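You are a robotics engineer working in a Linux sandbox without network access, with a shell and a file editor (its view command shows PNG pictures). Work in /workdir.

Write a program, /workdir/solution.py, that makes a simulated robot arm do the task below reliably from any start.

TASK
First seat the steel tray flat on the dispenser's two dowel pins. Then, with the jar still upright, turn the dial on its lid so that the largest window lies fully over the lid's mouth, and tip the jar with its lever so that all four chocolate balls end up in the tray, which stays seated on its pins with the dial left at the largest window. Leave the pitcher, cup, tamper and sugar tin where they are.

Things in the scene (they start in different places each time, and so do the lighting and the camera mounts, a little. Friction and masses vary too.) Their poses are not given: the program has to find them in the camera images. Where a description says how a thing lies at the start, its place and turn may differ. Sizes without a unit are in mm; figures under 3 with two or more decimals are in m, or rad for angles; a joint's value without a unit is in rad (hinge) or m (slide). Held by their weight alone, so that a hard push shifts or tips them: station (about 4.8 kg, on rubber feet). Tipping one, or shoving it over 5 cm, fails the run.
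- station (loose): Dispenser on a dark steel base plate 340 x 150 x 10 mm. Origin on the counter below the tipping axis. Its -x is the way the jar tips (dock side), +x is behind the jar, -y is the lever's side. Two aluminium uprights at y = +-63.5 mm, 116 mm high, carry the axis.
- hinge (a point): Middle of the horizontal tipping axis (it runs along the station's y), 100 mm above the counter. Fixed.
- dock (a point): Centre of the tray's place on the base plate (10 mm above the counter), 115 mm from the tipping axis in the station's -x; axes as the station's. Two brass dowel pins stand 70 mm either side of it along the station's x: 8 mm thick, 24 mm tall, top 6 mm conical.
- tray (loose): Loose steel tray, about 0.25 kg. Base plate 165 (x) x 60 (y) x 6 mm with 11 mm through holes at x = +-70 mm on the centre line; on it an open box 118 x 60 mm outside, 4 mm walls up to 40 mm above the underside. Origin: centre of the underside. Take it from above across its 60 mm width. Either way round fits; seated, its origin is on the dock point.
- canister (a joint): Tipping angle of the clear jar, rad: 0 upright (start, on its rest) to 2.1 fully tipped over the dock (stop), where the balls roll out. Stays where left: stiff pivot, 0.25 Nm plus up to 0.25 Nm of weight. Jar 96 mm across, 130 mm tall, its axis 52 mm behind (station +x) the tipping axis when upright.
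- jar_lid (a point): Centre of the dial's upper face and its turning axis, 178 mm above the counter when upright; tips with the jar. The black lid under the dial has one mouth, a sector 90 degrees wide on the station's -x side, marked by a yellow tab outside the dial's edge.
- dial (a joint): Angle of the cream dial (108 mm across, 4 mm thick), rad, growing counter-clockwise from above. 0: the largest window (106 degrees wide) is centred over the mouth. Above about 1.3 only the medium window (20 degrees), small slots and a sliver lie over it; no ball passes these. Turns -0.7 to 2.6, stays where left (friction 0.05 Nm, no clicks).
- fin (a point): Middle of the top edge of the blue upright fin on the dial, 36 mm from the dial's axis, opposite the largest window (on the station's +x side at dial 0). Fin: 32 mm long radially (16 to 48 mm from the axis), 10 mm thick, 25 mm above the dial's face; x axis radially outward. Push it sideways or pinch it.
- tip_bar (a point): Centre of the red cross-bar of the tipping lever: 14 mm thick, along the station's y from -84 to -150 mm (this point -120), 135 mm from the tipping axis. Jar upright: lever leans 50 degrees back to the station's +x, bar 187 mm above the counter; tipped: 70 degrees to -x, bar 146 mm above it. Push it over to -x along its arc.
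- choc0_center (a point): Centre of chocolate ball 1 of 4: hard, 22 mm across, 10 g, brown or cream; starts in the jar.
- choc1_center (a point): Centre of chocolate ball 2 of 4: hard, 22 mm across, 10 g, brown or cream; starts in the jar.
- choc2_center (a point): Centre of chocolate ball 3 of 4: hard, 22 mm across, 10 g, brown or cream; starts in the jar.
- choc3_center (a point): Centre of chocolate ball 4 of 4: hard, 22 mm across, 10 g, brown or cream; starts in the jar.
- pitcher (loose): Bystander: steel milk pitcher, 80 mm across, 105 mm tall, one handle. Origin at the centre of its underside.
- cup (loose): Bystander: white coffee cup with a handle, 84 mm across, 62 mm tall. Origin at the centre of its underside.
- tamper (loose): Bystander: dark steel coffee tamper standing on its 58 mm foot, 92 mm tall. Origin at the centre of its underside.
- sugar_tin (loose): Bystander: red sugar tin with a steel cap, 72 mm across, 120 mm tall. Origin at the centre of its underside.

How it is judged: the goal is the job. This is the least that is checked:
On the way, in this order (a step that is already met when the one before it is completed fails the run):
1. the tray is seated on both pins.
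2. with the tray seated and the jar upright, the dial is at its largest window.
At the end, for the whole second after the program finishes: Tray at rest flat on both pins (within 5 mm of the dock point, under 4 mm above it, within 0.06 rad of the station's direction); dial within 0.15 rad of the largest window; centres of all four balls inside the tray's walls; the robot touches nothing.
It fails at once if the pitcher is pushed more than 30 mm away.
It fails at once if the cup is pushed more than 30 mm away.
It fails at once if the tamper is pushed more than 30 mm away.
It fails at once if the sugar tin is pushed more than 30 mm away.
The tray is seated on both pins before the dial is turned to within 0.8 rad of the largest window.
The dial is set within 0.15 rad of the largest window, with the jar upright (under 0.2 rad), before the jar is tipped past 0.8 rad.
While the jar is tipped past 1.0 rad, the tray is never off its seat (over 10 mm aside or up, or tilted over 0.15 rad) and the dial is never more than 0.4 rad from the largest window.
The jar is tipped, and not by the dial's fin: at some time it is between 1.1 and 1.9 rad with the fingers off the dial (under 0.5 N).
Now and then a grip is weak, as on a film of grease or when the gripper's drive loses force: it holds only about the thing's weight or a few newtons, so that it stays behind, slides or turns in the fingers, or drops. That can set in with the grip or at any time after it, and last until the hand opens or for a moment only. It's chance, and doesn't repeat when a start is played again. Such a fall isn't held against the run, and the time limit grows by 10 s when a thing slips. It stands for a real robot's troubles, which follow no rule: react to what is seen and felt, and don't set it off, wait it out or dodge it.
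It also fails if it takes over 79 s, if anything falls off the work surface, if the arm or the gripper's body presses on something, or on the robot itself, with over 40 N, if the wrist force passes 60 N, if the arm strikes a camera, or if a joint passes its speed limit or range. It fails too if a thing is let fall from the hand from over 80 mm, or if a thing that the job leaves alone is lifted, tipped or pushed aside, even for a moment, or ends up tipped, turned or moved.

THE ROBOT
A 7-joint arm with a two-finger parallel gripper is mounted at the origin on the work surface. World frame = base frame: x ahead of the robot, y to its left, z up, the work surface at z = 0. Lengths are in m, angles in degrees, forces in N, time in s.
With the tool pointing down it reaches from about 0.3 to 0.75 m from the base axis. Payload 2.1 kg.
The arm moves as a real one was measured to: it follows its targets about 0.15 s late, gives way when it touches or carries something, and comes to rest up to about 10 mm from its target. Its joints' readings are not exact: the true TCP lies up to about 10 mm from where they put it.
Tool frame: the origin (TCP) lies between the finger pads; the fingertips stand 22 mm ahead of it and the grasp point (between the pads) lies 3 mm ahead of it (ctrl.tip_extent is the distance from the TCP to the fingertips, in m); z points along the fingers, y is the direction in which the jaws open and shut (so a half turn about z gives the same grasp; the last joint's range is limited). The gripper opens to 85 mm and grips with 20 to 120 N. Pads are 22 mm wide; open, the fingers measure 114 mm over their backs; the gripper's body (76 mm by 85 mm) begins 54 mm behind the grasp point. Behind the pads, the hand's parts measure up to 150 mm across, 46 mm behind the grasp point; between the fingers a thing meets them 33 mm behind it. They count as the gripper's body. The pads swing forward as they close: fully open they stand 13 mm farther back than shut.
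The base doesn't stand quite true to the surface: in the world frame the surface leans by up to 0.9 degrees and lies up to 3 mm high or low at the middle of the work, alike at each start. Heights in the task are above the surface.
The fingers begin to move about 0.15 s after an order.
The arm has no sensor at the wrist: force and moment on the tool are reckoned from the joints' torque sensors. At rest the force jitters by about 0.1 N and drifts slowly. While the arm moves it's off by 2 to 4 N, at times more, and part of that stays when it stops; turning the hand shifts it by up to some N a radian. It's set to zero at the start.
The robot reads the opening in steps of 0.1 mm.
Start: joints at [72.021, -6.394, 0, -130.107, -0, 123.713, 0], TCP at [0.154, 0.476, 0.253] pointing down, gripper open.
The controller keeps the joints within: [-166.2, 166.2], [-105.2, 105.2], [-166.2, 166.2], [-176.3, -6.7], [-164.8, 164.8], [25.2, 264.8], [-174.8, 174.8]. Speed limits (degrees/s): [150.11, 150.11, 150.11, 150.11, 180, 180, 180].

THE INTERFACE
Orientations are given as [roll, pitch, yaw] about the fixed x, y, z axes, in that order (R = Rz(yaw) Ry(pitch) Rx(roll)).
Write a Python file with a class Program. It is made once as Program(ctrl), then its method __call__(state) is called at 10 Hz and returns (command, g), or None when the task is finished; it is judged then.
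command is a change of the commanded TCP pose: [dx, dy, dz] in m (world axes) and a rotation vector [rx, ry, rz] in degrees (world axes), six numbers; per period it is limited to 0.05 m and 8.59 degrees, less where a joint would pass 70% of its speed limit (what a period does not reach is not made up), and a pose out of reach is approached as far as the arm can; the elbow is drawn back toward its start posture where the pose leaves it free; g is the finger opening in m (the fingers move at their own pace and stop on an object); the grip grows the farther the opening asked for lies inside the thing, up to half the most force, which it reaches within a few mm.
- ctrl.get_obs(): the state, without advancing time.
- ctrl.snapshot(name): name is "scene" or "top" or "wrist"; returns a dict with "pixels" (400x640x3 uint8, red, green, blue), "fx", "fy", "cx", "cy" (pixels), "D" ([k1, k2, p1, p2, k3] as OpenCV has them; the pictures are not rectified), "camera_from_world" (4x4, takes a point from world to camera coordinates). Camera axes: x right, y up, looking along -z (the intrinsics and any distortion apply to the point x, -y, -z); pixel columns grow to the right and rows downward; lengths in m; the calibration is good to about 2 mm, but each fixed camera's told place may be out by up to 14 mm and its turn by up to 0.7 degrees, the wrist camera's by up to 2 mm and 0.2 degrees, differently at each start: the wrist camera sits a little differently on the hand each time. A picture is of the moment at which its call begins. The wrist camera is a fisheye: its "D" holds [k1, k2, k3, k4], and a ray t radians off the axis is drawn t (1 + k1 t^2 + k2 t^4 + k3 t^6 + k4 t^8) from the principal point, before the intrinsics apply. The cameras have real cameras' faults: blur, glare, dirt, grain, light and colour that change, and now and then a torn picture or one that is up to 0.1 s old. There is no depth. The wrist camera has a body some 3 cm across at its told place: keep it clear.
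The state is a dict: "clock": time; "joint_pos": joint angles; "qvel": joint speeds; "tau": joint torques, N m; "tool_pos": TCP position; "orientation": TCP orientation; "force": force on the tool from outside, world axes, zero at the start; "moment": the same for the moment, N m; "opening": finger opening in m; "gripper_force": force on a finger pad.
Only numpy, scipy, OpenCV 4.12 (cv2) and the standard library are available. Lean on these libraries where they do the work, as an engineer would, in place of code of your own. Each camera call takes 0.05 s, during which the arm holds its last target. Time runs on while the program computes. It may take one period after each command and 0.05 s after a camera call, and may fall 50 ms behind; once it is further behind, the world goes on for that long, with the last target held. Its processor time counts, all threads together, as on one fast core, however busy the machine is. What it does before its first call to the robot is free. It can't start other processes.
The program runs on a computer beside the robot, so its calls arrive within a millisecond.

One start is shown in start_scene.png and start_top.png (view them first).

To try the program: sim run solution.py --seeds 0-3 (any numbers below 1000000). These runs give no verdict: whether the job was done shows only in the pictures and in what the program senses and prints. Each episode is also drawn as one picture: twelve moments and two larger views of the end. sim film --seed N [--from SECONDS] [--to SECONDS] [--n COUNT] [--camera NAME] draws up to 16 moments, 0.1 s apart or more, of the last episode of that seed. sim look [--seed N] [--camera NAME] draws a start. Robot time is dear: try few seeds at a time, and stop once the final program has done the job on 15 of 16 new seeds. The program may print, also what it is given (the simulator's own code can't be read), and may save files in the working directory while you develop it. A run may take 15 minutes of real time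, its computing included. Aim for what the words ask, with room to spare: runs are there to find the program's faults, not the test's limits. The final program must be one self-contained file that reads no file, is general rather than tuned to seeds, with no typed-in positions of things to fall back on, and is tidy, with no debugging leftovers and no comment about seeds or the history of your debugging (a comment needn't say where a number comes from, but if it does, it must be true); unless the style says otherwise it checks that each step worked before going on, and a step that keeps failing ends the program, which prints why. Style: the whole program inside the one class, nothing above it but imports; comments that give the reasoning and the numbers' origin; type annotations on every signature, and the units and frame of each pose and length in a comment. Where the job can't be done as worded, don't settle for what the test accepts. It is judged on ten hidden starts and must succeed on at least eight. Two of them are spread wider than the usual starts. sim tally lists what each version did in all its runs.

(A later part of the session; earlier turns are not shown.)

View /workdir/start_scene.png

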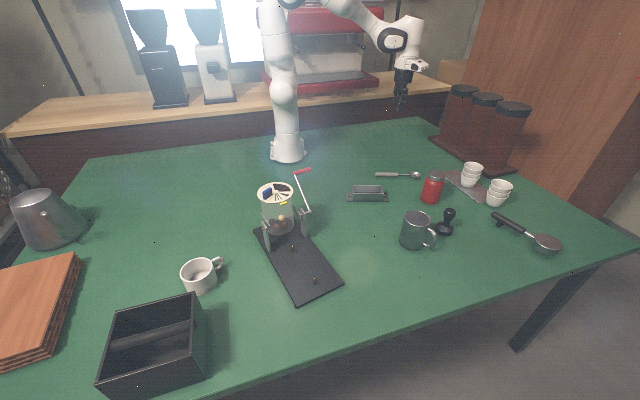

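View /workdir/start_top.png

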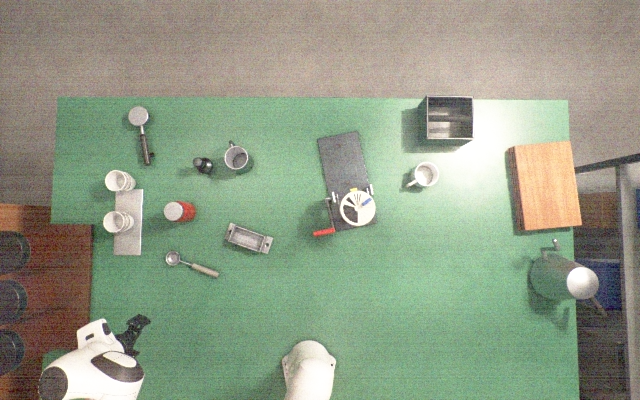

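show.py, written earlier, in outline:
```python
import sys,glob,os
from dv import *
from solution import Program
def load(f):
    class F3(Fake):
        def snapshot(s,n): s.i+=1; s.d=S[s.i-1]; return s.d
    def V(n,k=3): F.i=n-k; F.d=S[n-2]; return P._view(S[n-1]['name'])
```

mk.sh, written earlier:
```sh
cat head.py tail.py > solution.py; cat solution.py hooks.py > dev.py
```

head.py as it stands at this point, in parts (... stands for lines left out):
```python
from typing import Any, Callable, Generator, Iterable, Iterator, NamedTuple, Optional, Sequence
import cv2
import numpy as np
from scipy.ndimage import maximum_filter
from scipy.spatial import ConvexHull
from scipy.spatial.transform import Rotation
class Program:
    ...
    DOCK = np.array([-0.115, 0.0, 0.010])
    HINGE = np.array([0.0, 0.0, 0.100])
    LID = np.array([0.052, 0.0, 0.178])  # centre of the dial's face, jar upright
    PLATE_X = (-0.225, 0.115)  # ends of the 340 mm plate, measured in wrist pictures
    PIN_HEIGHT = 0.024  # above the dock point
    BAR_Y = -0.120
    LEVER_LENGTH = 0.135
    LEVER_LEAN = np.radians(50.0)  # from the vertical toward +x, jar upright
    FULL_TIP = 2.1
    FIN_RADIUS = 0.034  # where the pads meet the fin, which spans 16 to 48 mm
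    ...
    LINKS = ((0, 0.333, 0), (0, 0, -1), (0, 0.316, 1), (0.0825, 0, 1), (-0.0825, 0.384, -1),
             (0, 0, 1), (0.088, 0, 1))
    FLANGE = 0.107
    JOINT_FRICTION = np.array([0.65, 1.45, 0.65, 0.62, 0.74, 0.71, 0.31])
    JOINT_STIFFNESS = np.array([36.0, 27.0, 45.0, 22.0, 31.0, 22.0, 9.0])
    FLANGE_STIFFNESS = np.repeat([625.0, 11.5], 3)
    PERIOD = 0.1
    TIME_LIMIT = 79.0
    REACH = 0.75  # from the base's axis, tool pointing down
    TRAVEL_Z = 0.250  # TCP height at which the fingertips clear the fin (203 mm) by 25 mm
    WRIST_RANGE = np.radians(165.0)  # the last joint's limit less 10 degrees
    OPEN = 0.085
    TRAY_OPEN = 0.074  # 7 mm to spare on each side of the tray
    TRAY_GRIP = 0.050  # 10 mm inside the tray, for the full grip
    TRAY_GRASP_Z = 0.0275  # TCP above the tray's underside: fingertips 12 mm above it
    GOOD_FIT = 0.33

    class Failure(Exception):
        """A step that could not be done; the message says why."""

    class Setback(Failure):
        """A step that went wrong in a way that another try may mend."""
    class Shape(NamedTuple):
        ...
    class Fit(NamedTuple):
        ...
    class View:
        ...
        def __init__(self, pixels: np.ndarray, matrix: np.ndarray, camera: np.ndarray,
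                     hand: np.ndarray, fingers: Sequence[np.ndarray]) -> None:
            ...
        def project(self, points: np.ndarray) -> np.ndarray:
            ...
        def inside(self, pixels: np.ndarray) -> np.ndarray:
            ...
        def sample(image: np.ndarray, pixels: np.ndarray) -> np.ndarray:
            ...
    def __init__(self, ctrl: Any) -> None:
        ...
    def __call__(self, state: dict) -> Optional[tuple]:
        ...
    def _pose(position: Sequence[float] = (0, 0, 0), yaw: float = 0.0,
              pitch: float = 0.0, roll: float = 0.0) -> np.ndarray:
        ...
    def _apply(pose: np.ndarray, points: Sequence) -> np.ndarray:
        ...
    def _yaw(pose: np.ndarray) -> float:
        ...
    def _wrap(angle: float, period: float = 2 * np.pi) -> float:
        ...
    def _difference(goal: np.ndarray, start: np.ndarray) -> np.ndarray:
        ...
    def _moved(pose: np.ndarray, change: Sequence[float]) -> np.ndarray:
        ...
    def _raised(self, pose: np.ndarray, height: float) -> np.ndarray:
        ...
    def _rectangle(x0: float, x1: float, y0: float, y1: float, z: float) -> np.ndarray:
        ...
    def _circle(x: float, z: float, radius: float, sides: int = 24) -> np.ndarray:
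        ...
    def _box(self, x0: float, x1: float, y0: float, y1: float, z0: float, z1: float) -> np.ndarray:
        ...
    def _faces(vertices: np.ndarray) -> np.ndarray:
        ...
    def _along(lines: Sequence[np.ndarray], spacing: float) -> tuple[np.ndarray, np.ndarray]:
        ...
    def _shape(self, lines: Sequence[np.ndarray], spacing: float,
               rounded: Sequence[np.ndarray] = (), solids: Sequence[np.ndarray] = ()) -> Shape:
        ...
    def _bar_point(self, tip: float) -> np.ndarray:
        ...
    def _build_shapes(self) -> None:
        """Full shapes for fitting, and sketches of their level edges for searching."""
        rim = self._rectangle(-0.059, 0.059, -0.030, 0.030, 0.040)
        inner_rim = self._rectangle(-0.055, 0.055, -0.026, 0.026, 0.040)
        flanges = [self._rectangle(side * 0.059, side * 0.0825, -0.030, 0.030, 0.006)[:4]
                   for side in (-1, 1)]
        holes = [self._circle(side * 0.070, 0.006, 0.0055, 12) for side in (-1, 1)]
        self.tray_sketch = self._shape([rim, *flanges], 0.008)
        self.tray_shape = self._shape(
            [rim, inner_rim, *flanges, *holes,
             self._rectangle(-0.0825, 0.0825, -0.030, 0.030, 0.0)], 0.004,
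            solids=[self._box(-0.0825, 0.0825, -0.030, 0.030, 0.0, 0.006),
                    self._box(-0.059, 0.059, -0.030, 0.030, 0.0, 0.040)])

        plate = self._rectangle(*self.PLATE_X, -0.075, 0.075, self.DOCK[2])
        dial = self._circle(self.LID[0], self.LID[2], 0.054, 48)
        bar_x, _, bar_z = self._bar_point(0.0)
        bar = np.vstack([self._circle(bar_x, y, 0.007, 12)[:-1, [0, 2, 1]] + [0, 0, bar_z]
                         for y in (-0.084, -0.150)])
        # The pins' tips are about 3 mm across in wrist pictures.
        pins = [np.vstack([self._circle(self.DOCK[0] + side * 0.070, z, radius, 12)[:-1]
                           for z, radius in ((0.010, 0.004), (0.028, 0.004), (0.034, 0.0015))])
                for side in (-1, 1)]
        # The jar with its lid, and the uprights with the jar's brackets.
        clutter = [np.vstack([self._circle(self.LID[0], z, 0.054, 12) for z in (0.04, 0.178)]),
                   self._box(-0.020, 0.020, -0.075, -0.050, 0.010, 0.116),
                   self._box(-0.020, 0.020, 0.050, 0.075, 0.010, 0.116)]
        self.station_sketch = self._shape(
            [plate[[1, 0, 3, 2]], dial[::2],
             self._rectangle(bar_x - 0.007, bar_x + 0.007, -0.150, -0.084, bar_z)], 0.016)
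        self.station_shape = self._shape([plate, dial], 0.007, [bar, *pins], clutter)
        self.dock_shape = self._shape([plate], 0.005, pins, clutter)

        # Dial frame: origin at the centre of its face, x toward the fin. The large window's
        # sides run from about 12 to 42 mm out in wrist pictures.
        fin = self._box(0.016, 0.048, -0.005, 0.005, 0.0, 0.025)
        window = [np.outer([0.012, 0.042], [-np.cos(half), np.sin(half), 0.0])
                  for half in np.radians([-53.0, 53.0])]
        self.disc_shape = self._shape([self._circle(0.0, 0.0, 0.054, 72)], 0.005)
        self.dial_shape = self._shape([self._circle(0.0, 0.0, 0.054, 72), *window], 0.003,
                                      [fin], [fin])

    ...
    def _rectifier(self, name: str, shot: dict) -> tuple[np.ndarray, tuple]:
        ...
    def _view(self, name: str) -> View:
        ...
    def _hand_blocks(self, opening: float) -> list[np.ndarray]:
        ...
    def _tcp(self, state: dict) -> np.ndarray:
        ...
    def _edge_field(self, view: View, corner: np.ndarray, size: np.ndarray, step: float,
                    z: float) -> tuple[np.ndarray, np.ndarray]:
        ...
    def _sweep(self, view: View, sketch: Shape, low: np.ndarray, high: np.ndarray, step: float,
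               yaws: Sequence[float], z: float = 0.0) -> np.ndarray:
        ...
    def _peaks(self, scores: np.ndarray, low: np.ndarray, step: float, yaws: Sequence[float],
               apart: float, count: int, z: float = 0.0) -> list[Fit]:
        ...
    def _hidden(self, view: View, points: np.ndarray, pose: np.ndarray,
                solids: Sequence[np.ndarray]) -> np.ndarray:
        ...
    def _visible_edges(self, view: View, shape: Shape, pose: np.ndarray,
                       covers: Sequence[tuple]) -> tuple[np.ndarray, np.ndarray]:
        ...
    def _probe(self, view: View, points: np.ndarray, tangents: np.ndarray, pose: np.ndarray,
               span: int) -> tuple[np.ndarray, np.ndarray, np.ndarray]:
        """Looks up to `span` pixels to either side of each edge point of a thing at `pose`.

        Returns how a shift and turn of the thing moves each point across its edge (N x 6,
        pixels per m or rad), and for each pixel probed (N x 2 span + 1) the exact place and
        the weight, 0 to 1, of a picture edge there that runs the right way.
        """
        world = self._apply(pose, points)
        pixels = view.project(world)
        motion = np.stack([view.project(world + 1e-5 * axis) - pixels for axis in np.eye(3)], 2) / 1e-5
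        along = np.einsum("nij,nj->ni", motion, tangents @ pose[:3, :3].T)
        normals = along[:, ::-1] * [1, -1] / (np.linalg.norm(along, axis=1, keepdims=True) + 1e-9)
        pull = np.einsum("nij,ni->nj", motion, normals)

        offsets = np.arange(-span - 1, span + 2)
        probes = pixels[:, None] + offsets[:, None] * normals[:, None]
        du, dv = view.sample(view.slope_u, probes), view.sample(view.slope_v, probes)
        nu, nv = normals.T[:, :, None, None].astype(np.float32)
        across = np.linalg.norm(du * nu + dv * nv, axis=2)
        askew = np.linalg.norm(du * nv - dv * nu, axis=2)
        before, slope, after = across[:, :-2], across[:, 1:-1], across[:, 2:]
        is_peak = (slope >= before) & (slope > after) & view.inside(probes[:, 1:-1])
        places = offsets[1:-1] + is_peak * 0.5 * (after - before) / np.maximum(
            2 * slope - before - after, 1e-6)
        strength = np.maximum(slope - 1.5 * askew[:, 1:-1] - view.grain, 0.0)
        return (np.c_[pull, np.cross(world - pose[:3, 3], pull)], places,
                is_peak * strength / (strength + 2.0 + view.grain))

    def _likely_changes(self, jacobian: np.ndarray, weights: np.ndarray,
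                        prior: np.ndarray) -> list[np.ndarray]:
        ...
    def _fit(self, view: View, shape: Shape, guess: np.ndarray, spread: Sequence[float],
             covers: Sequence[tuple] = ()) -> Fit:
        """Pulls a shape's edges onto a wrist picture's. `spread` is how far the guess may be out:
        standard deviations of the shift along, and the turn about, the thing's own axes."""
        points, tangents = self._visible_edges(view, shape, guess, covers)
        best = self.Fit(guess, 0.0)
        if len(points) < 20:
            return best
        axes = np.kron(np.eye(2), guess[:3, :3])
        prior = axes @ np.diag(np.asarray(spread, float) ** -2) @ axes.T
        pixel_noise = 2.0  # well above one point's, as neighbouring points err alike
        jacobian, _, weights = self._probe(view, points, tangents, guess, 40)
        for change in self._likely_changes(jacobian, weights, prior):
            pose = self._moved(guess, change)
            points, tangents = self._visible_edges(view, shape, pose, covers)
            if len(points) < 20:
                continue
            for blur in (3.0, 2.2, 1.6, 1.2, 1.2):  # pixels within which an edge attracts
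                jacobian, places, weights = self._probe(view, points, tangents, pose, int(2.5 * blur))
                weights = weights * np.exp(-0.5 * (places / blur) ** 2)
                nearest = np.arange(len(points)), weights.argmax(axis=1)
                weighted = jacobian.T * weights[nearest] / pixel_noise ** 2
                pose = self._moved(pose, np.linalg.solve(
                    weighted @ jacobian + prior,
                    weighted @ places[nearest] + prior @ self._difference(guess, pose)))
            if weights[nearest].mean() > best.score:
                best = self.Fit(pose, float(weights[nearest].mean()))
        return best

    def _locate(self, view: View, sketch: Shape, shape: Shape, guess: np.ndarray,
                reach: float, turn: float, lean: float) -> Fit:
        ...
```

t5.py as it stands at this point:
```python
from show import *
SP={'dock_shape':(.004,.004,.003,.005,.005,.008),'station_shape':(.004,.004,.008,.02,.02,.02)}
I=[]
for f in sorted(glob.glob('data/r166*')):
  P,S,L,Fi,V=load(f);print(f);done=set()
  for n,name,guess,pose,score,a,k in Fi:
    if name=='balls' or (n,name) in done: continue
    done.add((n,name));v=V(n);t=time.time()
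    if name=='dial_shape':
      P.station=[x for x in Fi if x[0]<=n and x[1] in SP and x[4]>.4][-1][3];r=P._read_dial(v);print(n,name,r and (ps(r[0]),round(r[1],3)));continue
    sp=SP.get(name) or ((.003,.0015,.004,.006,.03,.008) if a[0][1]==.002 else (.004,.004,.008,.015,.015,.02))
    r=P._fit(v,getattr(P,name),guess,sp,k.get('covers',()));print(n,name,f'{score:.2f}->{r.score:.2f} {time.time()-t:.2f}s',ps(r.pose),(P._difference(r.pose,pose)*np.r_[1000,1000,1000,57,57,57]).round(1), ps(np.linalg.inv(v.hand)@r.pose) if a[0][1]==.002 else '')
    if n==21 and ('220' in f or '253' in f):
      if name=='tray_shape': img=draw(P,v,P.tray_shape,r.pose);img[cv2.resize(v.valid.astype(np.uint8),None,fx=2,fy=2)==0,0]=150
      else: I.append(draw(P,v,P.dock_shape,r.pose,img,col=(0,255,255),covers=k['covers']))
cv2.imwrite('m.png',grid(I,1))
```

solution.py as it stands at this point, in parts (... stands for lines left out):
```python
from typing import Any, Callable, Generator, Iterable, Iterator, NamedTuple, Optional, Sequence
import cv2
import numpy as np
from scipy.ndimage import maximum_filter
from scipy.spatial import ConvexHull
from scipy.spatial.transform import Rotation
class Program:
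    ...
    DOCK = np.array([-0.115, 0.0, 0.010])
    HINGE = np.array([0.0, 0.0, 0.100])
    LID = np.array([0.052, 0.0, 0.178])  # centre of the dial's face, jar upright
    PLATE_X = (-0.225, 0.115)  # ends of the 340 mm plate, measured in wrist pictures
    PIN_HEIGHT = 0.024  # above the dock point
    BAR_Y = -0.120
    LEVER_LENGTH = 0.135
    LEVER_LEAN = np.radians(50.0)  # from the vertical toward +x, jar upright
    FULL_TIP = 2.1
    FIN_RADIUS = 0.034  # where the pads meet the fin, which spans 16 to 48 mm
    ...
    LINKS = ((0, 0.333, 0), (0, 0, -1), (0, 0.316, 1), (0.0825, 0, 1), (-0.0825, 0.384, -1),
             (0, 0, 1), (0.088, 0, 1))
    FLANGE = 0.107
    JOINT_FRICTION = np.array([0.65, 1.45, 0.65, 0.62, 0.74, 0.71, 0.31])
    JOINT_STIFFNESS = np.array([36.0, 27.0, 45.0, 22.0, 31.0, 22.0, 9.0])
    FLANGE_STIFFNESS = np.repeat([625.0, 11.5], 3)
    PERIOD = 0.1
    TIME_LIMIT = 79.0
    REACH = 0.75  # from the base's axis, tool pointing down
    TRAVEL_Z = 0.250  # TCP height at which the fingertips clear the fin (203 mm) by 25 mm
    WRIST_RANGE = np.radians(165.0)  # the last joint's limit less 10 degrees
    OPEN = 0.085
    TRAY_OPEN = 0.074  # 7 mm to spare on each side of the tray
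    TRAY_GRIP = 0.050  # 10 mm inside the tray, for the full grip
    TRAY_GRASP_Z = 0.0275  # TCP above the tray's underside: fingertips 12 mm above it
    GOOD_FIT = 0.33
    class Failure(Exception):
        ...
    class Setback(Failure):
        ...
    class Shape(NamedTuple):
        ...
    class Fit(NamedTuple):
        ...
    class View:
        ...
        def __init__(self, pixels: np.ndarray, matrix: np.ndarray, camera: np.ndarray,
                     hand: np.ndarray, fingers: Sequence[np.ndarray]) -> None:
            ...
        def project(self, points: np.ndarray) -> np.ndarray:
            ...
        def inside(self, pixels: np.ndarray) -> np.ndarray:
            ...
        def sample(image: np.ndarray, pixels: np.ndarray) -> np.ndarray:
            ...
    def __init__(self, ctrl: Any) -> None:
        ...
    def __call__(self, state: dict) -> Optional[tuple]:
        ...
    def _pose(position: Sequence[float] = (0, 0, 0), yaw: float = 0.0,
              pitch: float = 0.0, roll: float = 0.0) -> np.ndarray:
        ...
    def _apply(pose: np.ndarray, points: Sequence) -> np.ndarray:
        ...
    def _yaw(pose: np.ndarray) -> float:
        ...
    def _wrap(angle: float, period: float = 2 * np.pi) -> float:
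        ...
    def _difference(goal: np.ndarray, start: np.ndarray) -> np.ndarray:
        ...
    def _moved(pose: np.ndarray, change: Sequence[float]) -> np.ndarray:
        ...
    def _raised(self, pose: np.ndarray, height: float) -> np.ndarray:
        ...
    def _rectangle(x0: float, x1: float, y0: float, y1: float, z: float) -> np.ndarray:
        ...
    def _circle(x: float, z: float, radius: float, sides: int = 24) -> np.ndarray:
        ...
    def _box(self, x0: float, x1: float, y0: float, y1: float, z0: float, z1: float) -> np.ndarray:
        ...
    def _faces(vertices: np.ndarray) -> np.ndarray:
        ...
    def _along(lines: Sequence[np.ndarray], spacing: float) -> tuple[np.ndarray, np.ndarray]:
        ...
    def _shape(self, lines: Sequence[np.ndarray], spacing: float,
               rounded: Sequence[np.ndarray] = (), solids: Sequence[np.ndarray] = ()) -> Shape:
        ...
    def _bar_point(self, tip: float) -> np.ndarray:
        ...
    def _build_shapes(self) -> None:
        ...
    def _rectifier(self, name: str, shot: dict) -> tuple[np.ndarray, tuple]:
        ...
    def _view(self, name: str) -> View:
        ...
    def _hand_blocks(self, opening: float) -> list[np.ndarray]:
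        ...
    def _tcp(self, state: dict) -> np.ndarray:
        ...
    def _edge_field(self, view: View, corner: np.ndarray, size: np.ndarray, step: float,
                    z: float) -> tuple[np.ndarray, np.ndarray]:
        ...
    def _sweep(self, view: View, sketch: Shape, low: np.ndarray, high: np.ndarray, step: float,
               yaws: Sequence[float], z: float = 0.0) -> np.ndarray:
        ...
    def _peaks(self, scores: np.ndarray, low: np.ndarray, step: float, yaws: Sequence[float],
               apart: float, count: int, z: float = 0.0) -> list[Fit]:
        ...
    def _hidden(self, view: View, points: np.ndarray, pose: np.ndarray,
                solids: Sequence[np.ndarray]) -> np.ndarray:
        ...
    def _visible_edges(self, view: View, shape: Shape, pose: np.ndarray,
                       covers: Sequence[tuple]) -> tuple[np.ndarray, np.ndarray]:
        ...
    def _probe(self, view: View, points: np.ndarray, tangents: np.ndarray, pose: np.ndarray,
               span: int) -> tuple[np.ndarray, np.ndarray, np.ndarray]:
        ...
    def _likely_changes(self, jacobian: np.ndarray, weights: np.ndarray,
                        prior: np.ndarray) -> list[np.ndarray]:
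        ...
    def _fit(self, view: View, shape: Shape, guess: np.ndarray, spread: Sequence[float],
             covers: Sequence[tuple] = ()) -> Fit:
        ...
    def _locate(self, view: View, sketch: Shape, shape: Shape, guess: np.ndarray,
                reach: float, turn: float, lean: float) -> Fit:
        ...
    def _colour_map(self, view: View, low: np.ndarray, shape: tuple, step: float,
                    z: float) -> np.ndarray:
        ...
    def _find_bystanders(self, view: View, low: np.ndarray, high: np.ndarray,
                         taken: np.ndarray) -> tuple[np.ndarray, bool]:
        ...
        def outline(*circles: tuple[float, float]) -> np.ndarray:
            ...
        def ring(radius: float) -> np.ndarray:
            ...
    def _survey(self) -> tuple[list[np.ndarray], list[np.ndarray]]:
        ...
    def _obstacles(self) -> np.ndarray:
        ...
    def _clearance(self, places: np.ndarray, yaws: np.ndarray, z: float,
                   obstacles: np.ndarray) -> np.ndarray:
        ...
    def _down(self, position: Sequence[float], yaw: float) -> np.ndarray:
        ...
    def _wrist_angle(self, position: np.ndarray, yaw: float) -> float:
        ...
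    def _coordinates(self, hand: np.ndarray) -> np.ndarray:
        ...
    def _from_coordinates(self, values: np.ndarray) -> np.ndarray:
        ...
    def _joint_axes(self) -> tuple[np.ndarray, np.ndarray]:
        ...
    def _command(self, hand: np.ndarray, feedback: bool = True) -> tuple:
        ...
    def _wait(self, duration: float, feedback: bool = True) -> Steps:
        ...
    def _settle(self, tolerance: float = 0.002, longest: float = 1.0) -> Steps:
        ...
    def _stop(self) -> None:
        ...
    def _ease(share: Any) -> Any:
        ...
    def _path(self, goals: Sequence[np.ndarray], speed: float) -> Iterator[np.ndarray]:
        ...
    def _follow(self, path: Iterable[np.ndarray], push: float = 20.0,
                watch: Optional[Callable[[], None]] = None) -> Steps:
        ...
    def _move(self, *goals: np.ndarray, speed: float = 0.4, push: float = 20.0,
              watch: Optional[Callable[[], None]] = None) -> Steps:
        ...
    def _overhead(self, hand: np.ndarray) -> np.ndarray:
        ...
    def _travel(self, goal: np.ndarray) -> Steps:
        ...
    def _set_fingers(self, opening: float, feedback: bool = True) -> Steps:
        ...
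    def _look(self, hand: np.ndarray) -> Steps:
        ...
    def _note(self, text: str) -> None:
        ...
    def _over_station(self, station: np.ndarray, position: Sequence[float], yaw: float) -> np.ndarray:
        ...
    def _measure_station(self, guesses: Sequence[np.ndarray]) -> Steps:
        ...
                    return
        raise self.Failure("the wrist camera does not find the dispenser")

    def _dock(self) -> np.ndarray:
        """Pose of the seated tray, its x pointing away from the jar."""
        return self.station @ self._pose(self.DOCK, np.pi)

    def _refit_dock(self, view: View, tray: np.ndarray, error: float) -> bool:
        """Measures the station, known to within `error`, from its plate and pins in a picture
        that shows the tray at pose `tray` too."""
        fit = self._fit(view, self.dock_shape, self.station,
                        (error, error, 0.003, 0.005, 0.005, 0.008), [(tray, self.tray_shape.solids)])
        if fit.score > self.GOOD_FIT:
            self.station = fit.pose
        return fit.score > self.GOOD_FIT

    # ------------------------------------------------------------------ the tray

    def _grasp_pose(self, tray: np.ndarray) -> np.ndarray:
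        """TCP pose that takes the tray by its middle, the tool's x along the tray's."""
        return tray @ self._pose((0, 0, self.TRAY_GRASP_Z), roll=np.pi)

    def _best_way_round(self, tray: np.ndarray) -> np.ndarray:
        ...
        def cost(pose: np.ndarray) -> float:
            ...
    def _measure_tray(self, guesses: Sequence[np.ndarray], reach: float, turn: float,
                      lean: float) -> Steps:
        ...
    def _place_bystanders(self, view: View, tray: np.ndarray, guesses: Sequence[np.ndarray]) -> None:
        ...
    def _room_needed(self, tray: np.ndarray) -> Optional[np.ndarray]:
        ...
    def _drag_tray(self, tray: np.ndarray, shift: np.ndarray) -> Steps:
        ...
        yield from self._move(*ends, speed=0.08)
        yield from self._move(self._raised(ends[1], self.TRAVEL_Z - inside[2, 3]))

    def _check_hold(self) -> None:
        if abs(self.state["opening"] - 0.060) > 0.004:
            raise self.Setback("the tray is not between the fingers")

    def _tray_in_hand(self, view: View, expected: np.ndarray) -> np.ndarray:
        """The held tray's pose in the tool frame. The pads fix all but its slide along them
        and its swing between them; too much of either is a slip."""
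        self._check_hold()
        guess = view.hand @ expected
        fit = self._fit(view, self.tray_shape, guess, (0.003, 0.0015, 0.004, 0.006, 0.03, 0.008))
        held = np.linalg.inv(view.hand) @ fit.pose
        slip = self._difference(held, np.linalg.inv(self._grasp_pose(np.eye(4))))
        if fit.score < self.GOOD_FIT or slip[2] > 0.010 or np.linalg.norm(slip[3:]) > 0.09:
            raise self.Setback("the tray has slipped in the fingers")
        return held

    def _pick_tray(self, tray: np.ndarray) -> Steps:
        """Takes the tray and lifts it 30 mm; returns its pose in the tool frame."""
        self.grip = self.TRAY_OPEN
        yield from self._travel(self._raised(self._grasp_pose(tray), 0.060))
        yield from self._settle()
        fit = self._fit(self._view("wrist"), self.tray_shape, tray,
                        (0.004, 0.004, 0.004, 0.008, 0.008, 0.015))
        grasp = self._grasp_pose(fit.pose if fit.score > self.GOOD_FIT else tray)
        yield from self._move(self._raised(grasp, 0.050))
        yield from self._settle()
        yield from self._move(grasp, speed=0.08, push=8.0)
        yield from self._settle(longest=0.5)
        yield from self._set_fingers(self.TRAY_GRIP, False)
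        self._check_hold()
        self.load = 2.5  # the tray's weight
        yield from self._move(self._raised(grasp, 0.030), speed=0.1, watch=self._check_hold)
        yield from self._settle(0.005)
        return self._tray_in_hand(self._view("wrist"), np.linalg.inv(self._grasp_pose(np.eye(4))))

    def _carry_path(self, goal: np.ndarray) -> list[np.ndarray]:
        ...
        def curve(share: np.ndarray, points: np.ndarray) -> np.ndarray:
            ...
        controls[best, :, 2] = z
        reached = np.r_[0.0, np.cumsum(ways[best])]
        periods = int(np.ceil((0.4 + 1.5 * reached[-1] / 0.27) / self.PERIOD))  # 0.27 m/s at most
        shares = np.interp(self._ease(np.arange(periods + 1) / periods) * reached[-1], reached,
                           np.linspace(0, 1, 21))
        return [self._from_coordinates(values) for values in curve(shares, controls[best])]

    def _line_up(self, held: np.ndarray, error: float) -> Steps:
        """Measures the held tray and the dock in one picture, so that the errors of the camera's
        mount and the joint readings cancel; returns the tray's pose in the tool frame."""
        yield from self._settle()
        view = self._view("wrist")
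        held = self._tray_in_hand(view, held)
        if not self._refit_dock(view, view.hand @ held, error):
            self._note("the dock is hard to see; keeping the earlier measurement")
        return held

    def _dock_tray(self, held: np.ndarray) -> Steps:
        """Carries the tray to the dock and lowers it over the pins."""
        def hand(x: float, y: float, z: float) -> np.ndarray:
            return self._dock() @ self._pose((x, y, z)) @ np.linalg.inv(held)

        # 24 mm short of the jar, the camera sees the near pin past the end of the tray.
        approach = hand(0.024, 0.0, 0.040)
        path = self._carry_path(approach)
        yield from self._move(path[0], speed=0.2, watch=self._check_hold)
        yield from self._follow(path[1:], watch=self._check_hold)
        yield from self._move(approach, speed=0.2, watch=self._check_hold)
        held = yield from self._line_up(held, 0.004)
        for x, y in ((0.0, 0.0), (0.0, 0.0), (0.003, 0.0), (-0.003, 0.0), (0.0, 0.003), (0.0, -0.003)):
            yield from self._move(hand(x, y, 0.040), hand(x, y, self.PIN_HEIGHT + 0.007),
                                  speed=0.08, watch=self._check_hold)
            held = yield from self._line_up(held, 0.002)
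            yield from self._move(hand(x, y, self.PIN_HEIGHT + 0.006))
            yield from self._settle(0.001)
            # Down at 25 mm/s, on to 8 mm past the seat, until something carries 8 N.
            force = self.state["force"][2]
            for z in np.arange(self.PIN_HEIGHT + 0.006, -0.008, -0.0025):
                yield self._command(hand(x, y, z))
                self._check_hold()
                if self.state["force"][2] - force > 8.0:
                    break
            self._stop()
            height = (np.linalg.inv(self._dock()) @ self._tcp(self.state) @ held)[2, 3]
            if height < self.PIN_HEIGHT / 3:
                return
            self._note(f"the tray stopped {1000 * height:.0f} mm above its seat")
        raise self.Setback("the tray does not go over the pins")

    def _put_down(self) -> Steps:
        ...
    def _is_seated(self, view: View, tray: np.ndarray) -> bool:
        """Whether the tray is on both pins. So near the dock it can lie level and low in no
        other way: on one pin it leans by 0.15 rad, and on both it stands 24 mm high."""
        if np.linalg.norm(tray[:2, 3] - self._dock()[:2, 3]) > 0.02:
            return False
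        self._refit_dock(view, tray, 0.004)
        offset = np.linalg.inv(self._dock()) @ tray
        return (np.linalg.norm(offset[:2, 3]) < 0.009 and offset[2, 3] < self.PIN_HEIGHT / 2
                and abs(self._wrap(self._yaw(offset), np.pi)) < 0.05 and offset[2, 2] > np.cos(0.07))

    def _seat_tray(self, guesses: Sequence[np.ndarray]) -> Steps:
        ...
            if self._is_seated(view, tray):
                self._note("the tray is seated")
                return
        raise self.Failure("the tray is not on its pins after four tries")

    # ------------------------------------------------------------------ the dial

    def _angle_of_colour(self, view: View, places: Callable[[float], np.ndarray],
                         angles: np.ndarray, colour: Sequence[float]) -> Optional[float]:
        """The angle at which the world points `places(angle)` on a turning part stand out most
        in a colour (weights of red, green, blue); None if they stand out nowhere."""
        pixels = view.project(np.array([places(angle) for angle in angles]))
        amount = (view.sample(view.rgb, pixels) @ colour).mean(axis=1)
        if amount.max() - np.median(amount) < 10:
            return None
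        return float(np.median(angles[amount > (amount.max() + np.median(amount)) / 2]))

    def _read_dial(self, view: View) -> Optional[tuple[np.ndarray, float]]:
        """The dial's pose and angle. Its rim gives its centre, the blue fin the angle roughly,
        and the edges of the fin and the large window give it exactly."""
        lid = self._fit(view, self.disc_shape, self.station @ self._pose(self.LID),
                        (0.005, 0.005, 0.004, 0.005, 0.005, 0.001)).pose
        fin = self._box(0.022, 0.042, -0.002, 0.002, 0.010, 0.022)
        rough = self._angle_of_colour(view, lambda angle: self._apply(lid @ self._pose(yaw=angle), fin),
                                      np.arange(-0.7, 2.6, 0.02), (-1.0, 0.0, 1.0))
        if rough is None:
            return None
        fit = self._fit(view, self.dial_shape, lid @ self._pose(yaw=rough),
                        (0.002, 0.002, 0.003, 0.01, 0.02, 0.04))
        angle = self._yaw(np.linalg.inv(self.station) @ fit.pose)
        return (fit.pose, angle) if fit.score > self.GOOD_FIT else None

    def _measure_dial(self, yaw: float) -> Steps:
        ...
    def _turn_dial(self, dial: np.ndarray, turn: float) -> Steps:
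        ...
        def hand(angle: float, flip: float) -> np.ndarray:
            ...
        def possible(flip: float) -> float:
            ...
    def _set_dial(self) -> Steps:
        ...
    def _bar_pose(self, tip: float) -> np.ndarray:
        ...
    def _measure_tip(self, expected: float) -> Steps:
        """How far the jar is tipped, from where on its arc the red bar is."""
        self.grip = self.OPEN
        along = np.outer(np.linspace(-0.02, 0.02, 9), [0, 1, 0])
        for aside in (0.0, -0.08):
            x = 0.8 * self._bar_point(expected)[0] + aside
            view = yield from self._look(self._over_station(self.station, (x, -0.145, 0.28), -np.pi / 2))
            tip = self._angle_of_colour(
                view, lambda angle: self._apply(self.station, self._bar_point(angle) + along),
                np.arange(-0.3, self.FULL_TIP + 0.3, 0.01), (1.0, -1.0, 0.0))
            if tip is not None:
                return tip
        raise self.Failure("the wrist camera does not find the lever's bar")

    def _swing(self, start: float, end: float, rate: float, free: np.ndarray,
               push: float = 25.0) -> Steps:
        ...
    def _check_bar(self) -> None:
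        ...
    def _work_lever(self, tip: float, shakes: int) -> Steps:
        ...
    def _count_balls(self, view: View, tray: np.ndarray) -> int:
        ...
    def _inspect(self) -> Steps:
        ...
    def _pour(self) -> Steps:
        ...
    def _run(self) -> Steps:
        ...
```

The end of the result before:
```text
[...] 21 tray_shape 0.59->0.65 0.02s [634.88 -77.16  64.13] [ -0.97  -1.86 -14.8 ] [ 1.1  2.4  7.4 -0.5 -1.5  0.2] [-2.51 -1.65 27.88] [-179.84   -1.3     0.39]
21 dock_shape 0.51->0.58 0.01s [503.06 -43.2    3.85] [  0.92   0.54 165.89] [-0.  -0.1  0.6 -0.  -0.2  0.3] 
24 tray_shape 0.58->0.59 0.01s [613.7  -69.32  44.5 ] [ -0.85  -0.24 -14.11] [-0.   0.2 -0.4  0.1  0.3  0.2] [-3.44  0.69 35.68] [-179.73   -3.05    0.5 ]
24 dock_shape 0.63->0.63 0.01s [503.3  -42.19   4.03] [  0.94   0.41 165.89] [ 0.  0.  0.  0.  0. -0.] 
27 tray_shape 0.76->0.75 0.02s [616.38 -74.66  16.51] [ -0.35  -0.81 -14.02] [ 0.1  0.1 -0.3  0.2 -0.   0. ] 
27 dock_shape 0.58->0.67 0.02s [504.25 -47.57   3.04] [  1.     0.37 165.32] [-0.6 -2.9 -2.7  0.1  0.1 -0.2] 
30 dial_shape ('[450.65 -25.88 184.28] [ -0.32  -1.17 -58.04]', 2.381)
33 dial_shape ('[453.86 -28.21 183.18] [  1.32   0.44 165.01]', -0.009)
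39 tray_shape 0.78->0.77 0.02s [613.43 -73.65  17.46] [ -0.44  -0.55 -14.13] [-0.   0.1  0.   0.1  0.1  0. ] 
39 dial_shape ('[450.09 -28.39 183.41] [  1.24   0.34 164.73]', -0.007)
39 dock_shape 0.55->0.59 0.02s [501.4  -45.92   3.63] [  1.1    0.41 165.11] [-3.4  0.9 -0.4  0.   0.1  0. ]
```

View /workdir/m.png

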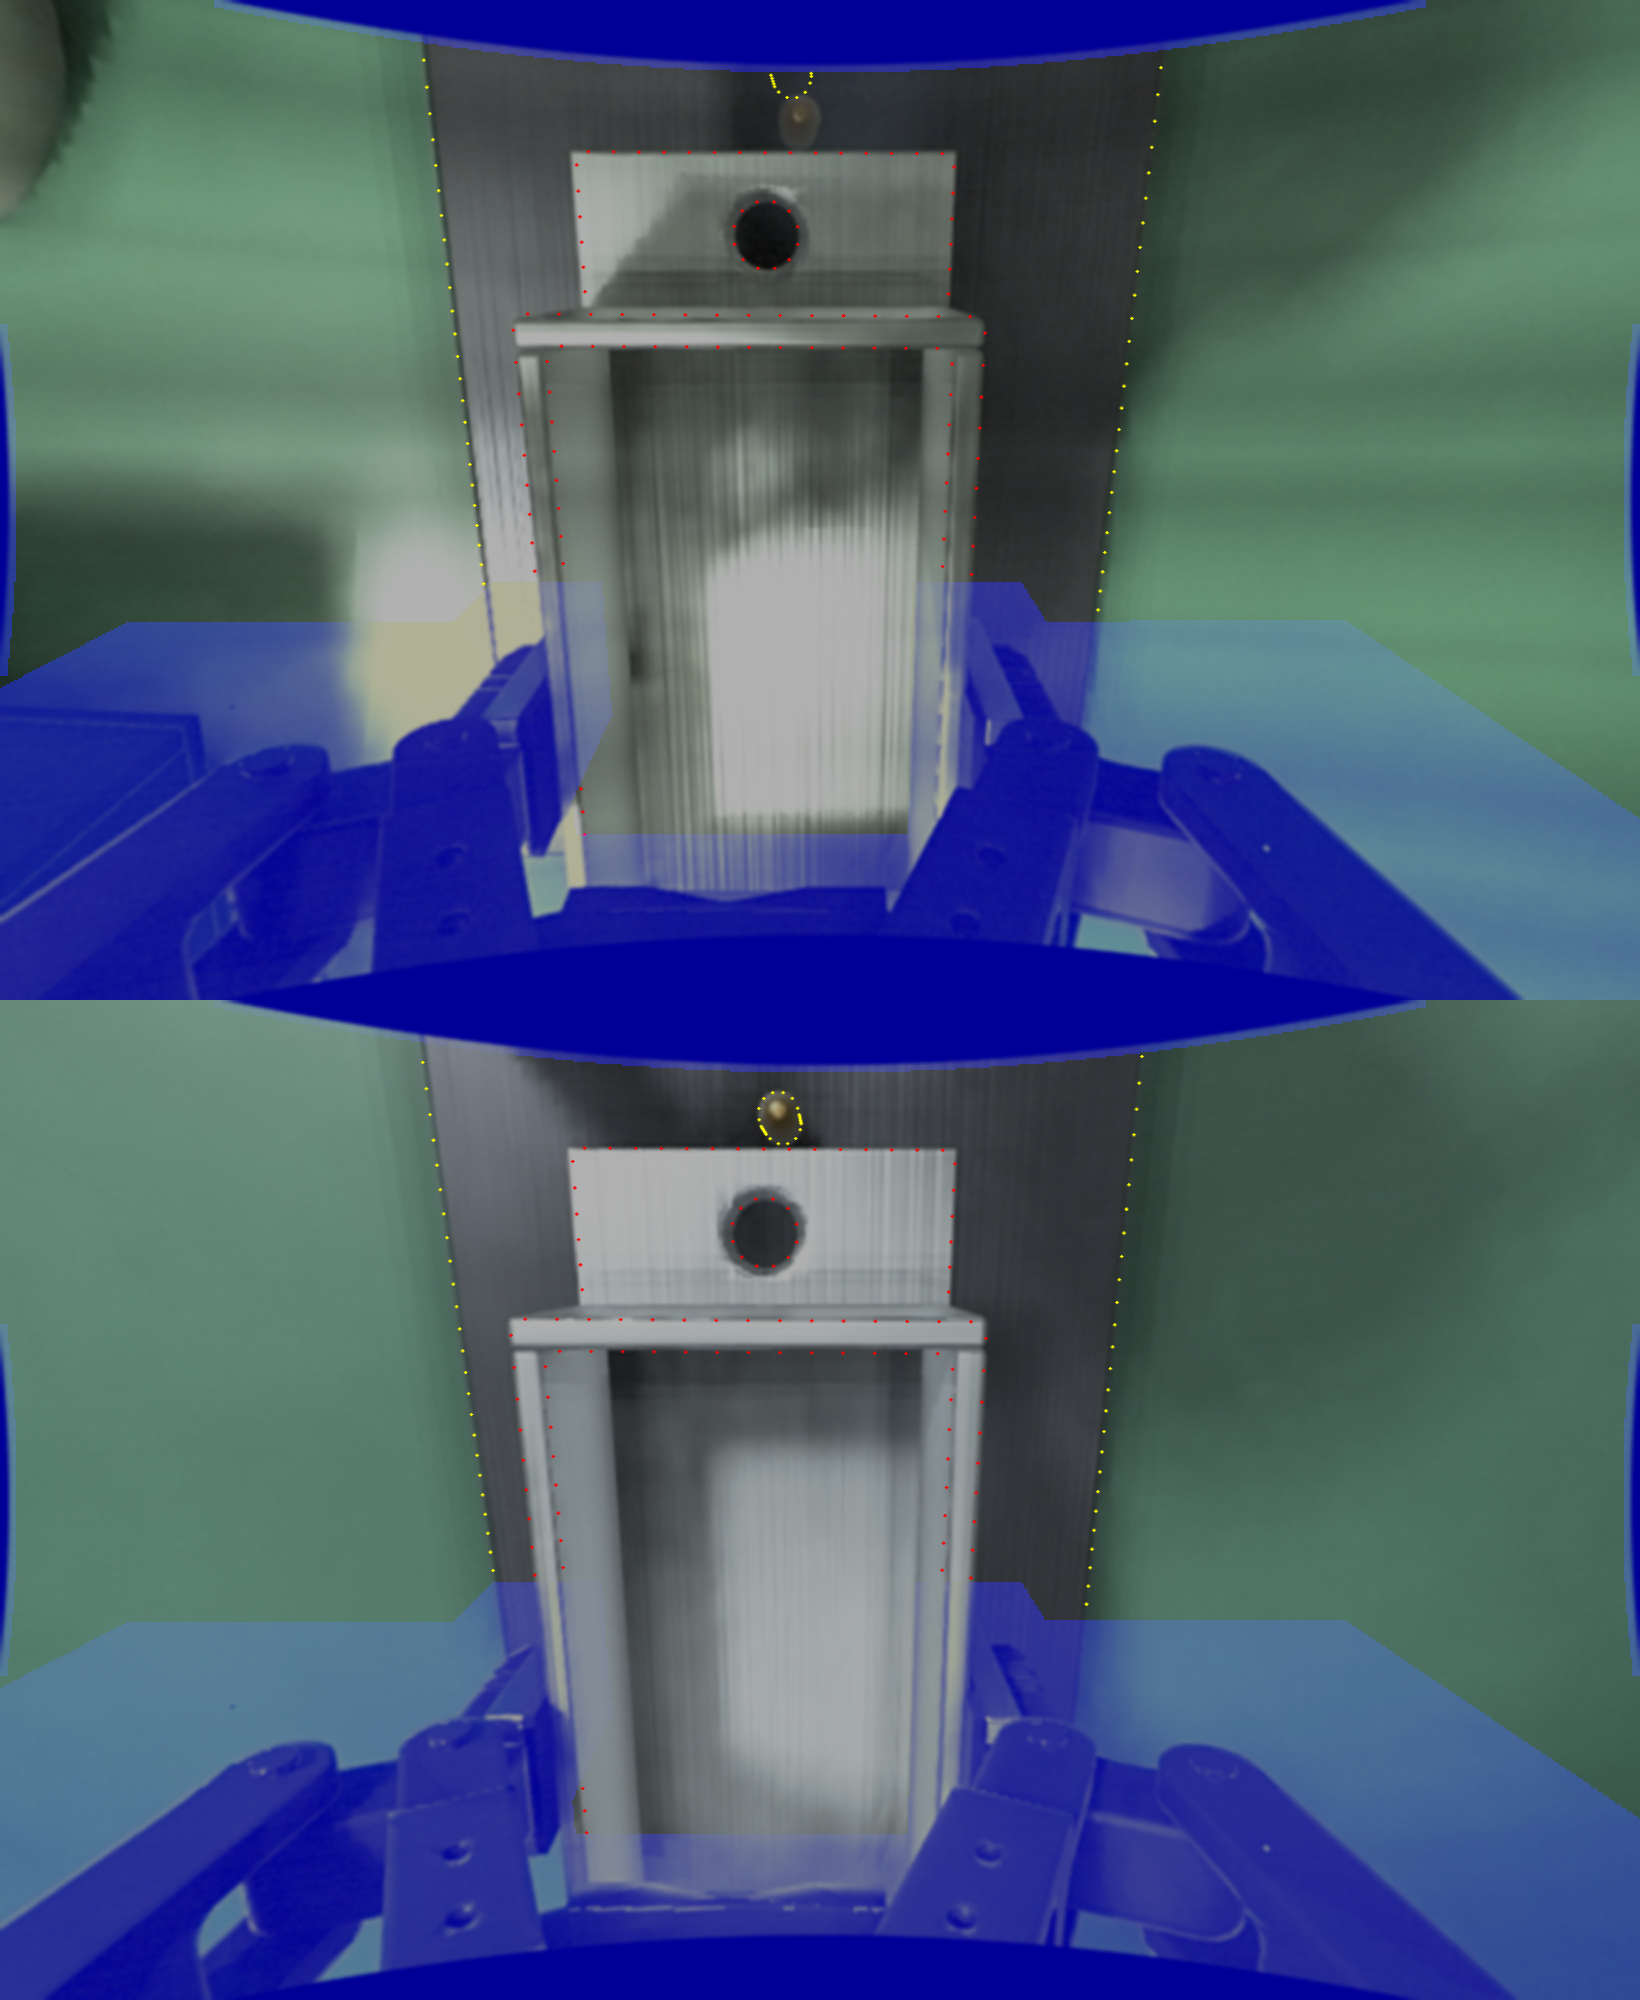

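```bash
cd /workdir; python3 - <<'E'
s=open('head.py').read()
def cut(a,b,new):
    global s
    i=s.index(a);j=s.index(b,i) if b else len(s);s=s[:i]+new+s[j:]
s=s.replace("strength / (strength + 2.0 + view.grain))","strength / (strength + 3.0 + view.grain))")
cut("        self.tray_shape = self._shape(","\n        plate = ",'''        solids = [self._box(-0.0825, 0.0825, -0.030, 0.030, 0.0, 0.006),
                  self._box(-0.059, 0.059, -0.030, 0.030, 0.0, 0.040)]
        underside = self._rectangle(-0.0825, 0.0825, -0.030, 0.030, 0.0)
        self.tray_shape = self._shape([rim, inner_rim, *flanges, *holes, underside], 0.004,
                                      solids=solids)
        # From close up the brushed steel inside shows false edges, so a held tray is fitted by
        # its outline, with the flange and the hole under the camera counted twice.
        self.held_shape = self._shape([rim, *[flanges[0], holes[0]] * 2], 0.003, solids=solids)
''')
s=s.replace('''        jacobian, _, weights = self._probe(view, points, tangents, guess, 40)
''','''        expected, best_merit = len(points), 0.0
        jacobian, _, weights = self._probe(view, points, tangents, guess, 40)
''')
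s=s.replace('''            if weights[nearest].mean() > best.score:
                best = self.Fit(pose, float(weights[nearest].mean()))
''','''            # A pose gains nothing by hiding a faint edge, and loses a little for being unlikely.
            score = float(weights[nearest].sum()) / max(expected, len(points))
            change = self._difference(pose, guess)
            merit = score - 0.003 * change @ prior @ change
            if merit > best_merit:
                best, best_merit = self.Fit(pose, score), merit
''')
s=s.replace("GOOD_FIT = 0.33","GOOD_FIT = 0.3")
open('head.py','w').write(s)
s=open('tail.py').read()
cut("    def _tray_in_hand","    def _pick_tray",'''    def _tray_in_hand(self, view: View) -> np.ndarray:
        """The held tray's pose in the tool frame. The pads fix all but its slide along them
        and its swing between them; too much of either is a slip."""
        self._check_hold()
        proper = np.linalg.inv(self._grasp_pose(np.eye(4)))
        fits = [self._fit(view, self.held_shape,
                          view.hand @ self._pose((0, 0, slide), pitch=swing) @ proper,
                          (0.002, 0.0015, 0.003, 0.005, 0.03, 0.006))
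                for slide, swing in ((0.0, 0.0), (0.008, 0.0), (0.016, 0.0), (0.003, 0.1), (0.003, -0.1))]
        fit = max([fits[0], *(other for other in fits[1:] if other.score > fits[0].score + 0.03)],
                  key=lambda fit: fit.score)
        held = np.linalg.inv(view.hand) @ fit.pose
        slip = self._difference(held, proper)
        if fit.score < self.GOOD_FIT or slip[2] > 0.014 or np.linalg.norm(slip[3:]) > 0.09:
            raise self.Setback("the tray has slipped in the fingers")
        return held

''')
s=s.replace('''self._tray_in_hand(self._view("wrist"), np.linalg.inv(self._grasp_pose(np.eye(4))))''','''self._tray_in_hand(self._view("wrist"))''')
cut("    def _line_up","    def _dock_tray",'''    def _line_up(self, pin_in_sight: bool) -> Steps:
        """Measures the held tray and the dock in one picture, so that the errors of the camera's
        mount and the joint readings cancel; returns the tray's pose in the tool frame."""
        yield from self._settle()
        view = self._view("wrist")
        held = self._tray_in_hand(view)
        self._refit_dock(view, view.hand @ held, 0.001, 0.004)
        if pin_in_sight:
            # Only the near pin fixes the dock's place along the plate. In the hand's shadow its
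            # edges are faint, but its brass still shows.
            pin = self._circle(self.DOCK[0] + 0.070, 0.021, 0.002, 8)
            shift = self._peak_of_colour(view, lambda x: self._apply(self.station, pin + [x, 0, 0]),
                                         np.arange(-0.014, 0.014, 0.0003), (1.0, 0.0, -1.0), 5.0)
            if shift is not None:
                self.station = self.station @ self._pose((shift, 0, 0))
                self._refit_dock(view, view.hand @ held, 0.001, 0.001)
        return held

''')
s=s.replace("self._line_up(held, 0.004)","self._line_up(True)").replace("self._line_up(held, 0.002)","self._line_up(False)")
cut("    def _refit_dock","    # ------------------------------------------------------------------ the tray",'''    def _refit_dock(self, view: View, tray: np.ndarray, along: float, across: float) -> None:
        """Improves the station's pose, known to within `along` and `across` its plate, from a
        picture that shows the tray at pose `tray` too. A poor fit leaves it as it was."""
        fit = self._fit(view, self.dock_shape, self.station,
                        (along, across, 0.003, 0.005, 0.005, 0.008), [(tray, self.tray_shape.solids)])
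        if fit.score > self.GOOD_FIT:
            self.station = fit.pose

''')
s=s.replace("self._refit_dock(view, tray, 0.004)","self._refit_dock(view, tray, 0.004, 0.004)")
cut("    def _angle_of_colour","    def _read_dial","")
s=s.replace("self._angle_of_colour(","self._peak_of_colour(").replace("(-1.0, 0.0, 1.0))","(-1.0, 0.0, 1.0), 10.0)").replace("(1.0, -1.0, 0.0))","(1.0, -1.0, 0.0), 10.0)")
open('tail.py','w').write(s)
open('head.py','a').write('''
    def _peak_of_colour(self, view: View, places: Callable[[float], np.ndarray], values: np.ndarray,
                        colour: Sequence[float], least: float) -> Optional[float]:
        """The value for which the world points `places(value)` show most of a colour (weights of
        red, green and blue); None if they nowhere stand out by `least` grey levels."""
        pixels = view.project(np.array([places(value) for value in values]))
        amount = (view.sample(view.rgb, pixels) @ colour).mean(axis=1)
        if amount.max() - np.median(amount) < least:
            return None
        return float(np.median(values[amount > (amount.max() + np.median(amount)) / 2]))
''')
E
sh mk.sh; cat > t6.py <<'E'
from show import *
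for f in sorted(glob.glob('data/r166*')+glob.glob('data/r1617*')):
  P,S,L,Fi,V=load(f);print(f);P.state=dict(P.state,opening=.06);P._settle=lambda *a:iter(())
  ns=[x[0] for x in Fi if x[1]=='tray_shape' and x[5][0][1]==.002]
  P.station=P._locate(V(9),P.station_sketch,P.station_shape,Fi[0][2],.06,.11,.02).pose;print('   survey',ps(P.station))
  for k,n in enumerate(ns):
    v=V(n);pr=np.linalg.inv(P._grasp_pose(np.eye(4)))
    sc=[P._fit(v,P.held_shape,v.hand@P._pose((0,0,a),pitch=b)@pr,(0.002, 0.0015, 0.003, 0.005, 0.03, 0.006)).score for a,b in ((0,0),(.008,0),(.016,0),(.003,.1),(.003,-.1),(-.01,0),(-.02,0),(0,.25),(0,-.25))]
    print(n,ps(P._tray_in_hand(v)),np.array(sc))
    if k:
      P.ctrl.i=n-3;P.ctrl.d=S[n-2];o=P._peak_of_colour
      P._peak_of_colour=lambda *a:(lambda r:(print('   pin',r),r)[1])(o(*a))
      list(P._line_up(k==1));del P._peak_of_colour;print('   st',ps(P.station))
E
OMP_NUM_THREADS=1 python3 t6.py
```

```text
data/r1617900_9624.pkl
   survey [ 561.48 -128.85    7.96] [   1.15    0.13 -177.56]
Traceback (most recent call last):
  File "/workdir/t6.py", line 9, in <module>
    print(n,ps(P._tray_in_hand(v)),np.array(sc))
               ~~~~~~~~~~~~~~~^^^
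  File "/workdir/solution.py", line 891, in _tray_in_hand
    raise self.Setback("the tray has slipped in the fingers")
solution.Program.Setback: the tray has slipped in the fingers
```

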